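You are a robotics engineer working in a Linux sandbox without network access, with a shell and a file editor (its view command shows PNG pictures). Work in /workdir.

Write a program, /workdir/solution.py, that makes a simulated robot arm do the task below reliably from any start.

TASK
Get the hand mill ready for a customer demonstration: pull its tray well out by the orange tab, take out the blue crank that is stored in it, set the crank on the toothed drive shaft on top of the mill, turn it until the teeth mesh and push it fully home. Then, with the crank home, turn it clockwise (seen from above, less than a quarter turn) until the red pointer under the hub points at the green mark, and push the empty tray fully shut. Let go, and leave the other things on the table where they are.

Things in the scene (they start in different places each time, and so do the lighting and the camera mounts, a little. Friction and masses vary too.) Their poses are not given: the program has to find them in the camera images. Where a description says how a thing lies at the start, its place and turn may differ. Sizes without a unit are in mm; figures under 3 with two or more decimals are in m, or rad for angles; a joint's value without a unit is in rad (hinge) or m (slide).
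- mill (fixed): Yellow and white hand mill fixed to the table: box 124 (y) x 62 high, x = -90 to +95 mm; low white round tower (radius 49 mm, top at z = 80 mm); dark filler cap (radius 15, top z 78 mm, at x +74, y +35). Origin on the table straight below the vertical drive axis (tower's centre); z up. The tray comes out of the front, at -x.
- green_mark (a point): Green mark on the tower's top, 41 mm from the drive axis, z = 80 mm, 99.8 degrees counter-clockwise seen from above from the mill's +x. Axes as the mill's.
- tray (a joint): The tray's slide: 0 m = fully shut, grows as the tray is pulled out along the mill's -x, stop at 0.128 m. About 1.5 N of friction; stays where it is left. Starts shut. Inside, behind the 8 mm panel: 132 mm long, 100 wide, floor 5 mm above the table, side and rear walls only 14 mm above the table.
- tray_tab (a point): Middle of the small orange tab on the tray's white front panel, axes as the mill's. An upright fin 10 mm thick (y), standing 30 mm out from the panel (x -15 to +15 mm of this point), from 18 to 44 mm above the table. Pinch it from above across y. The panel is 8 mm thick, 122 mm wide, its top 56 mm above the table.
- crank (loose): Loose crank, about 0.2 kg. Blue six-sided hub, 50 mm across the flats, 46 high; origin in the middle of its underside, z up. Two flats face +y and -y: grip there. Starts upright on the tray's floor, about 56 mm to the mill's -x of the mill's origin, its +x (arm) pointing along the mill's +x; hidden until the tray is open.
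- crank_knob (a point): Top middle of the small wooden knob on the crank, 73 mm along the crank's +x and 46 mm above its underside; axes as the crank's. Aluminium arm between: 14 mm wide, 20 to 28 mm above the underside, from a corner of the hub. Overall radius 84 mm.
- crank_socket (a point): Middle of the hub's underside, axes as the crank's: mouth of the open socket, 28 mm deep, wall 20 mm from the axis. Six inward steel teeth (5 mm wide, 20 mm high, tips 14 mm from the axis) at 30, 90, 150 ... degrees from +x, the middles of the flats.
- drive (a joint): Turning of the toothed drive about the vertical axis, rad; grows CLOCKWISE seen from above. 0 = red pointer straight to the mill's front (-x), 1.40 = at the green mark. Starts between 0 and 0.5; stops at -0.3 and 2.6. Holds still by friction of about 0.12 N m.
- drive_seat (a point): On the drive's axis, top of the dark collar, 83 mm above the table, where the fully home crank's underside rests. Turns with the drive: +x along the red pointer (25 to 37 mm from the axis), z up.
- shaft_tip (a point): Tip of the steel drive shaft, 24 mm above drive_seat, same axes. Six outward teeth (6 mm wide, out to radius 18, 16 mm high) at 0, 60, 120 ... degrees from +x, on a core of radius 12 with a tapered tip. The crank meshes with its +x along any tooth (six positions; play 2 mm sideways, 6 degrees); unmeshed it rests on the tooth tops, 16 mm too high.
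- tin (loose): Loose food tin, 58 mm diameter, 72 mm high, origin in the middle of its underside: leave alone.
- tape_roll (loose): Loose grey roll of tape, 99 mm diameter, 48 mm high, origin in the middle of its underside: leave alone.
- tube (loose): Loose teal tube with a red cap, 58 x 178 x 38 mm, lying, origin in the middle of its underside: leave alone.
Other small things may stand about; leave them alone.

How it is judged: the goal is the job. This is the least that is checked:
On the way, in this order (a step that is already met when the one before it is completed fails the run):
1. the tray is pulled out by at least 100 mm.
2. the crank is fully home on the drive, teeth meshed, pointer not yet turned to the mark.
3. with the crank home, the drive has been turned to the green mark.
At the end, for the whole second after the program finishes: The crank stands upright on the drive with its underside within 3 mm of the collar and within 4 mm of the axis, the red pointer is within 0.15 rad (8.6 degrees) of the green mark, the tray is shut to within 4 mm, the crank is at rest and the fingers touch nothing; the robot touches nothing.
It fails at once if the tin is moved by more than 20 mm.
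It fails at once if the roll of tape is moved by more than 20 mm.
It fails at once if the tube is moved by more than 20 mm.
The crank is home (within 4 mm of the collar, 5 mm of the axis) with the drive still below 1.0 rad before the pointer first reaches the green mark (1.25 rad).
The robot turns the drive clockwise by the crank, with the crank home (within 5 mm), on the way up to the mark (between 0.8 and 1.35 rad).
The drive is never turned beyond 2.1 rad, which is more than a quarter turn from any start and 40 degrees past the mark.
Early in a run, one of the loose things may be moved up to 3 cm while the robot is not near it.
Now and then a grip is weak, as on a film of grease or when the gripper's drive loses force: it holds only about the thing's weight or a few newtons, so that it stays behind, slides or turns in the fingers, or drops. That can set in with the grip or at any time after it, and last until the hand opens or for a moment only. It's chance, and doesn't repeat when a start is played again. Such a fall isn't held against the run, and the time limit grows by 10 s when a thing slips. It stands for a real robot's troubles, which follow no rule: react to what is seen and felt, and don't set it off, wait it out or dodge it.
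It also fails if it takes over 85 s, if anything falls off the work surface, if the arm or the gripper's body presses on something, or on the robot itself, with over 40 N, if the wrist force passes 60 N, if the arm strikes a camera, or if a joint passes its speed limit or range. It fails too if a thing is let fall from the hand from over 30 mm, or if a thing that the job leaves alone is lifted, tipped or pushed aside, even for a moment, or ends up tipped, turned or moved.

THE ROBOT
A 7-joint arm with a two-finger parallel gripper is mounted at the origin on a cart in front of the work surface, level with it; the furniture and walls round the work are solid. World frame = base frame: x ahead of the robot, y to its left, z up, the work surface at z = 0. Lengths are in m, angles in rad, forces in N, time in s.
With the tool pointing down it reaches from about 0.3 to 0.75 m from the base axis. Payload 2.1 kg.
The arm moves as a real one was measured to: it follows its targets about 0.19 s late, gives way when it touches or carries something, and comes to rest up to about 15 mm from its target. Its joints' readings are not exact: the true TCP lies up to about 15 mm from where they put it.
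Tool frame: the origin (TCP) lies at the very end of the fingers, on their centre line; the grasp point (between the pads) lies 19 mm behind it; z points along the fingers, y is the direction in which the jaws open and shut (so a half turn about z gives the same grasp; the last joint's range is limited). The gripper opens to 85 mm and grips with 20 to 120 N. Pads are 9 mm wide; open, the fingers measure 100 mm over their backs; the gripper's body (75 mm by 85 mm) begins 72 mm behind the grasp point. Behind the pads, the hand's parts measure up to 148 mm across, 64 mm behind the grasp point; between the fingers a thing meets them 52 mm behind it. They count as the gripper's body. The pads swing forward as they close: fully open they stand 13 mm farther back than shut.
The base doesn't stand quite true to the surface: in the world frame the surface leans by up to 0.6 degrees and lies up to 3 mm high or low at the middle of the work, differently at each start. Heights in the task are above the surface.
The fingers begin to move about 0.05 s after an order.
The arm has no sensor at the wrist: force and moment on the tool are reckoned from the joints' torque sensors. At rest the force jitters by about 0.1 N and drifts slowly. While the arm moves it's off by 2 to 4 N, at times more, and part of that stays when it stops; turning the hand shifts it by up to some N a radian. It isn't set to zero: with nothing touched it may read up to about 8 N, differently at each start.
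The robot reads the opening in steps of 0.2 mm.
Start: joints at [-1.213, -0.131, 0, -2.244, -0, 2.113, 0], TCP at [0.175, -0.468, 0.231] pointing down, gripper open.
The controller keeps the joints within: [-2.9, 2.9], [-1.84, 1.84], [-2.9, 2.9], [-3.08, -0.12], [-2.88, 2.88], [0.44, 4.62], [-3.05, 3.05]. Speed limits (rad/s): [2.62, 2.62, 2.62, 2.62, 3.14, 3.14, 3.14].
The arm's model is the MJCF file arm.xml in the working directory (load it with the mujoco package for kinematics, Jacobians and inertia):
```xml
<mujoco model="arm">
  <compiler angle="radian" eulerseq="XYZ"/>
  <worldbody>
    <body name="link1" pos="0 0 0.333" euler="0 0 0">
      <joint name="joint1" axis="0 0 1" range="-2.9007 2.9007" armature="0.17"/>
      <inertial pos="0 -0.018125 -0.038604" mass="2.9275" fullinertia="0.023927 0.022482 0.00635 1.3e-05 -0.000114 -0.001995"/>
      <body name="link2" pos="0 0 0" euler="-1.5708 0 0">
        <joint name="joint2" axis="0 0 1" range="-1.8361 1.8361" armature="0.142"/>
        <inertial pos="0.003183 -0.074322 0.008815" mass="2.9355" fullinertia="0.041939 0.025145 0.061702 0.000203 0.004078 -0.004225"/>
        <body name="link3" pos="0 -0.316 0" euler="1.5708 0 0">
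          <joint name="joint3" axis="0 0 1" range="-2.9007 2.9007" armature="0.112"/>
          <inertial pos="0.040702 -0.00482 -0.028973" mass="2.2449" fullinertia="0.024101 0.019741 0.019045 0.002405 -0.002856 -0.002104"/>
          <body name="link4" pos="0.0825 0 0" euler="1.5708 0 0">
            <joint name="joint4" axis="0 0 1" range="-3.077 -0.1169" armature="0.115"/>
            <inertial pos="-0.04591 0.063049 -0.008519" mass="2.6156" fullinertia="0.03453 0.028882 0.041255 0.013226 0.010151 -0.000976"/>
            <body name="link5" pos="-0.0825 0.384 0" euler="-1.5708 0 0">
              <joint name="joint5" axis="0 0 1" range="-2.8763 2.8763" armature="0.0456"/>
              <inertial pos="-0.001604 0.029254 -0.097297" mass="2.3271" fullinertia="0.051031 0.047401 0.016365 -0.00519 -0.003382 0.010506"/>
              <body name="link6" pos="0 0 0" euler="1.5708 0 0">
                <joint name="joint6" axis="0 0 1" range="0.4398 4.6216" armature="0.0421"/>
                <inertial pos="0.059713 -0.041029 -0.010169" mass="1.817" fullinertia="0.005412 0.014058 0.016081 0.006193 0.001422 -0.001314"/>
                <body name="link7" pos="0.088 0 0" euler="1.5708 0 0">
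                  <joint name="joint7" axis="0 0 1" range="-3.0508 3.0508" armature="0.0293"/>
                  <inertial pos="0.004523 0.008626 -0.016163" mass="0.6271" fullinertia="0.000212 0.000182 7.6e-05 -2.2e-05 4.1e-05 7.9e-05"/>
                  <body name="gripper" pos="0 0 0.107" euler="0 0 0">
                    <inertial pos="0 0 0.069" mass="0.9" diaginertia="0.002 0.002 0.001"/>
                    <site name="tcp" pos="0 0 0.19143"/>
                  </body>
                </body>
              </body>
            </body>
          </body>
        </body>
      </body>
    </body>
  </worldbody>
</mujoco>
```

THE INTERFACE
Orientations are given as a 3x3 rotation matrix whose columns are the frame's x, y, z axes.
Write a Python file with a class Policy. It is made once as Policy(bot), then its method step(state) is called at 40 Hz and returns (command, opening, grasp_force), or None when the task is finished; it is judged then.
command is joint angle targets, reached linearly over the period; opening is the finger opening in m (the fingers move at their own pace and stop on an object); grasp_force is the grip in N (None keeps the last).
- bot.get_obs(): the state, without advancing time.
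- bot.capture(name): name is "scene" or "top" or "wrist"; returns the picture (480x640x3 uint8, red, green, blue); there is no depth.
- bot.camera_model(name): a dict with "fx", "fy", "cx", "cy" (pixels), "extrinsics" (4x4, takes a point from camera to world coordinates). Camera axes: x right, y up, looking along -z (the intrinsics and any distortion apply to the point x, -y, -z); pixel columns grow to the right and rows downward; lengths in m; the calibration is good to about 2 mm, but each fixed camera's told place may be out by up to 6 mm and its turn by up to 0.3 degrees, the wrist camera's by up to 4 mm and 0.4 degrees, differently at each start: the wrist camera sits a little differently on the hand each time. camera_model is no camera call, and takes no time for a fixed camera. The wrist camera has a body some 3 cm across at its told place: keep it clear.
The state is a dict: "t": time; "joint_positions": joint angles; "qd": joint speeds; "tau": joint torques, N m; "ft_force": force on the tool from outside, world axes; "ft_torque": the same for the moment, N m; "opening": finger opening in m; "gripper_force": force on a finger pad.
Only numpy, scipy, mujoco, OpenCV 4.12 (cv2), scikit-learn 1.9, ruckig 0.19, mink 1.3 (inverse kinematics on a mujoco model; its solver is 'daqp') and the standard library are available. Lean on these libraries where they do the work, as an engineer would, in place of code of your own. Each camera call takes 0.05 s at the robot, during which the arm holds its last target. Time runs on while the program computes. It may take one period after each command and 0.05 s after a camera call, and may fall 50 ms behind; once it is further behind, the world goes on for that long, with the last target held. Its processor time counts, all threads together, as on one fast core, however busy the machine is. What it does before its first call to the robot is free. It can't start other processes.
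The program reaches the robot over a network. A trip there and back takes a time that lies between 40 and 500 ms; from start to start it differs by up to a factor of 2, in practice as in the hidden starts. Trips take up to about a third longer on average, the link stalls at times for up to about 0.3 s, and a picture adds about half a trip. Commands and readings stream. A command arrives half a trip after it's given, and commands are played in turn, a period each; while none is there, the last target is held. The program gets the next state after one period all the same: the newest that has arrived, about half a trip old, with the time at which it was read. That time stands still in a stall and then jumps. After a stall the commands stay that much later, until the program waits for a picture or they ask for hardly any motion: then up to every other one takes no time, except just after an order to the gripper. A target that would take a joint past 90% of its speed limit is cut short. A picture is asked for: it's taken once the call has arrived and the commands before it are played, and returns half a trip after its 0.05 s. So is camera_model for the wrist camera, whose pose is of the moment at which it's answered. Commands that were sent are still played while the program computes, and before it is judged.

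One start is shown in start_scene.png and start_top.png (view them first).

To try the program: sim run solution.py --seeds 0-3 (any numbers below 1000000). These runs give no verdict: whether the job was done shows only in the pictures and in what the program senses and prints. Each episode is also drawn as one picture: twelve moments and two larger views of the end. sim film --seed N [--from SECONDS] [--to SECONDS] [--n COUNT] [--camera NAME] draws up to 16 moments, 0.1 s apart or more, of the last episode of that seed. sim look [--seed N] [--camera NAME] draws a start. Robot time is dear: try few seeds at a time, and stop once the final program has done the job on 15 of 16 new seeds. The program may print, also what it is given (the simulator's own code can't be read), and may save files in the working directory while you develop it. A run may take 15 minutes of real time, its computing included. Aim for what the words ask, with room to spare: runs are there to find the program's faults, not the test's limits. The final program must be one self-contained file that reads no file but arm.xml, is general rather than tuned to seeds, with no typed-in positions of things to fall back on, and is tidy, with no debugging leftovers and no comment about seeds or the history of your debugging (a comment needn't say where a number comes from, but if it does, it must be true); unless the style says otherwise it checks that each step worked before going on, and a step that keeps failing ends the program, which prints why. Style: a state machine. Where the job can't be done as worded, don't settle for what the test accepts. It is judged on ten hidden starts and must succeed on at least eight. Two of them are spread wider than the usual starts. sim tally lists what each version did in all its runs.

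View /workdir/start_scene.png

View /workdir/start_top.png

```bash
cd /workdir; ls -la; sim --help; sim run --help; sim look --help; sim film --help; nproc; python -V
```

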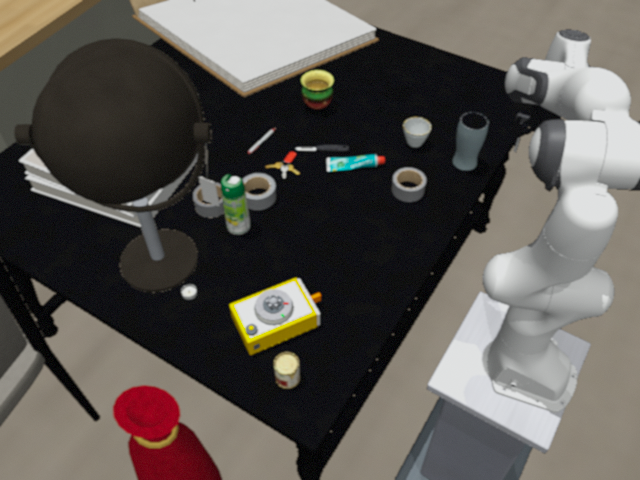

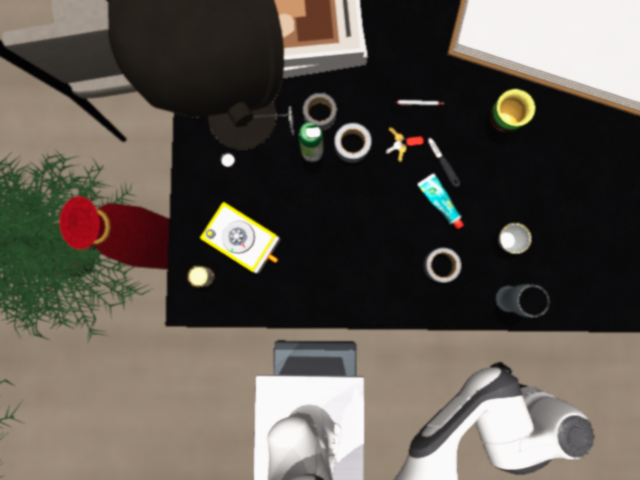

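```text
total 800
drwxr-xr-x  3 agent agent   4096 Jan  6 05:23 .
drwxr-xr-x 23 root  root    4096 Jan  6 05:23 ..
-rw-r--r--  1 agent agent   2519 Jan  1  1970 arm.xml
drwxr-xr-x  2 agent agent   4096 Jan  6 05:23 pics
-rw-r--r--  1 agent agent 467345 Jan  1  1970 start_scene.png
-rw-r--r--  1 agent agent 330509 Jan  1  1970 start_top.png
usage: sim [-h] {run,look,film,tally} ...

positional arguments:
  {run,look,film,tally}

options:
  -h, --help            show this help message and exit
usage: sim run [-h] [--seeds SEEDS] [--film] program

positional arguments:
  program

options:
  -h, --help     show this help message and exit
  --seeds SEEDS
  --film
usage: sim look [-h] [--seed SEED] [--camera CAMERA]

options:
  -h, --help       show this help message and exit
  --seed SEED
  --camera CAMERA
usage: sim film [-h] [--seed SEED] [--from START] [--to STOP] [--n N]
                [--camera CAMERA]

options:
  -h, --help       show this help message and exit
  --seed SEED
  --from START
  --to STOP
  --n N
  --camera CAMERA
4
Python 3.13.15
```

```bash
cd /workdir; for s in 0 1 2 3 4 5; do sim look --seed $s --camera top; done; sim look --seed 0 --camera wrist; sim look --seed 1; ls pics; sim tally; pip list 2>/dev/null
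```

```text
picture: /workdir/pics/look_1.png
picture: /workdir/pics/look_2.png
picture: /workdir/pics/look_3.png
picture: /workdir/pics/look_4.png
picture: /workdir/pics/look_5.png
picture: /workdir/pics/look_6.png
picture: /workdir/pics/look_7.png
picture: /workdir/pics/look_8.png
look_1.png
look_2.png
look_3.png
look_4.png
look_5.png
look_6.png
look_7.png
look_8.png
no runs yet
```

```bash
cd /workdir; python -c "
import cv2,numpy as np
I=[cv2.imread(f'pics/look_{i}.png') for i in range(1,9)]
print([i.shape for i in I])
cv2.imwrite('m.png',np.vstack([np.hstack(I[0:3]),np.hstack(I[3:6])]))
cv2.imwrite('m2.png',np.hstack(I[6:8]))
"
```

View /workdir/m.png

View /workdir/m2.png

```text
[(480, 640, 3), (480, 640, 3), (480, 640, 3), (480, 640, 3), (480, 640, 3), (480, 640, 3), (480, 640, 3), (480, 640, 3)]
```

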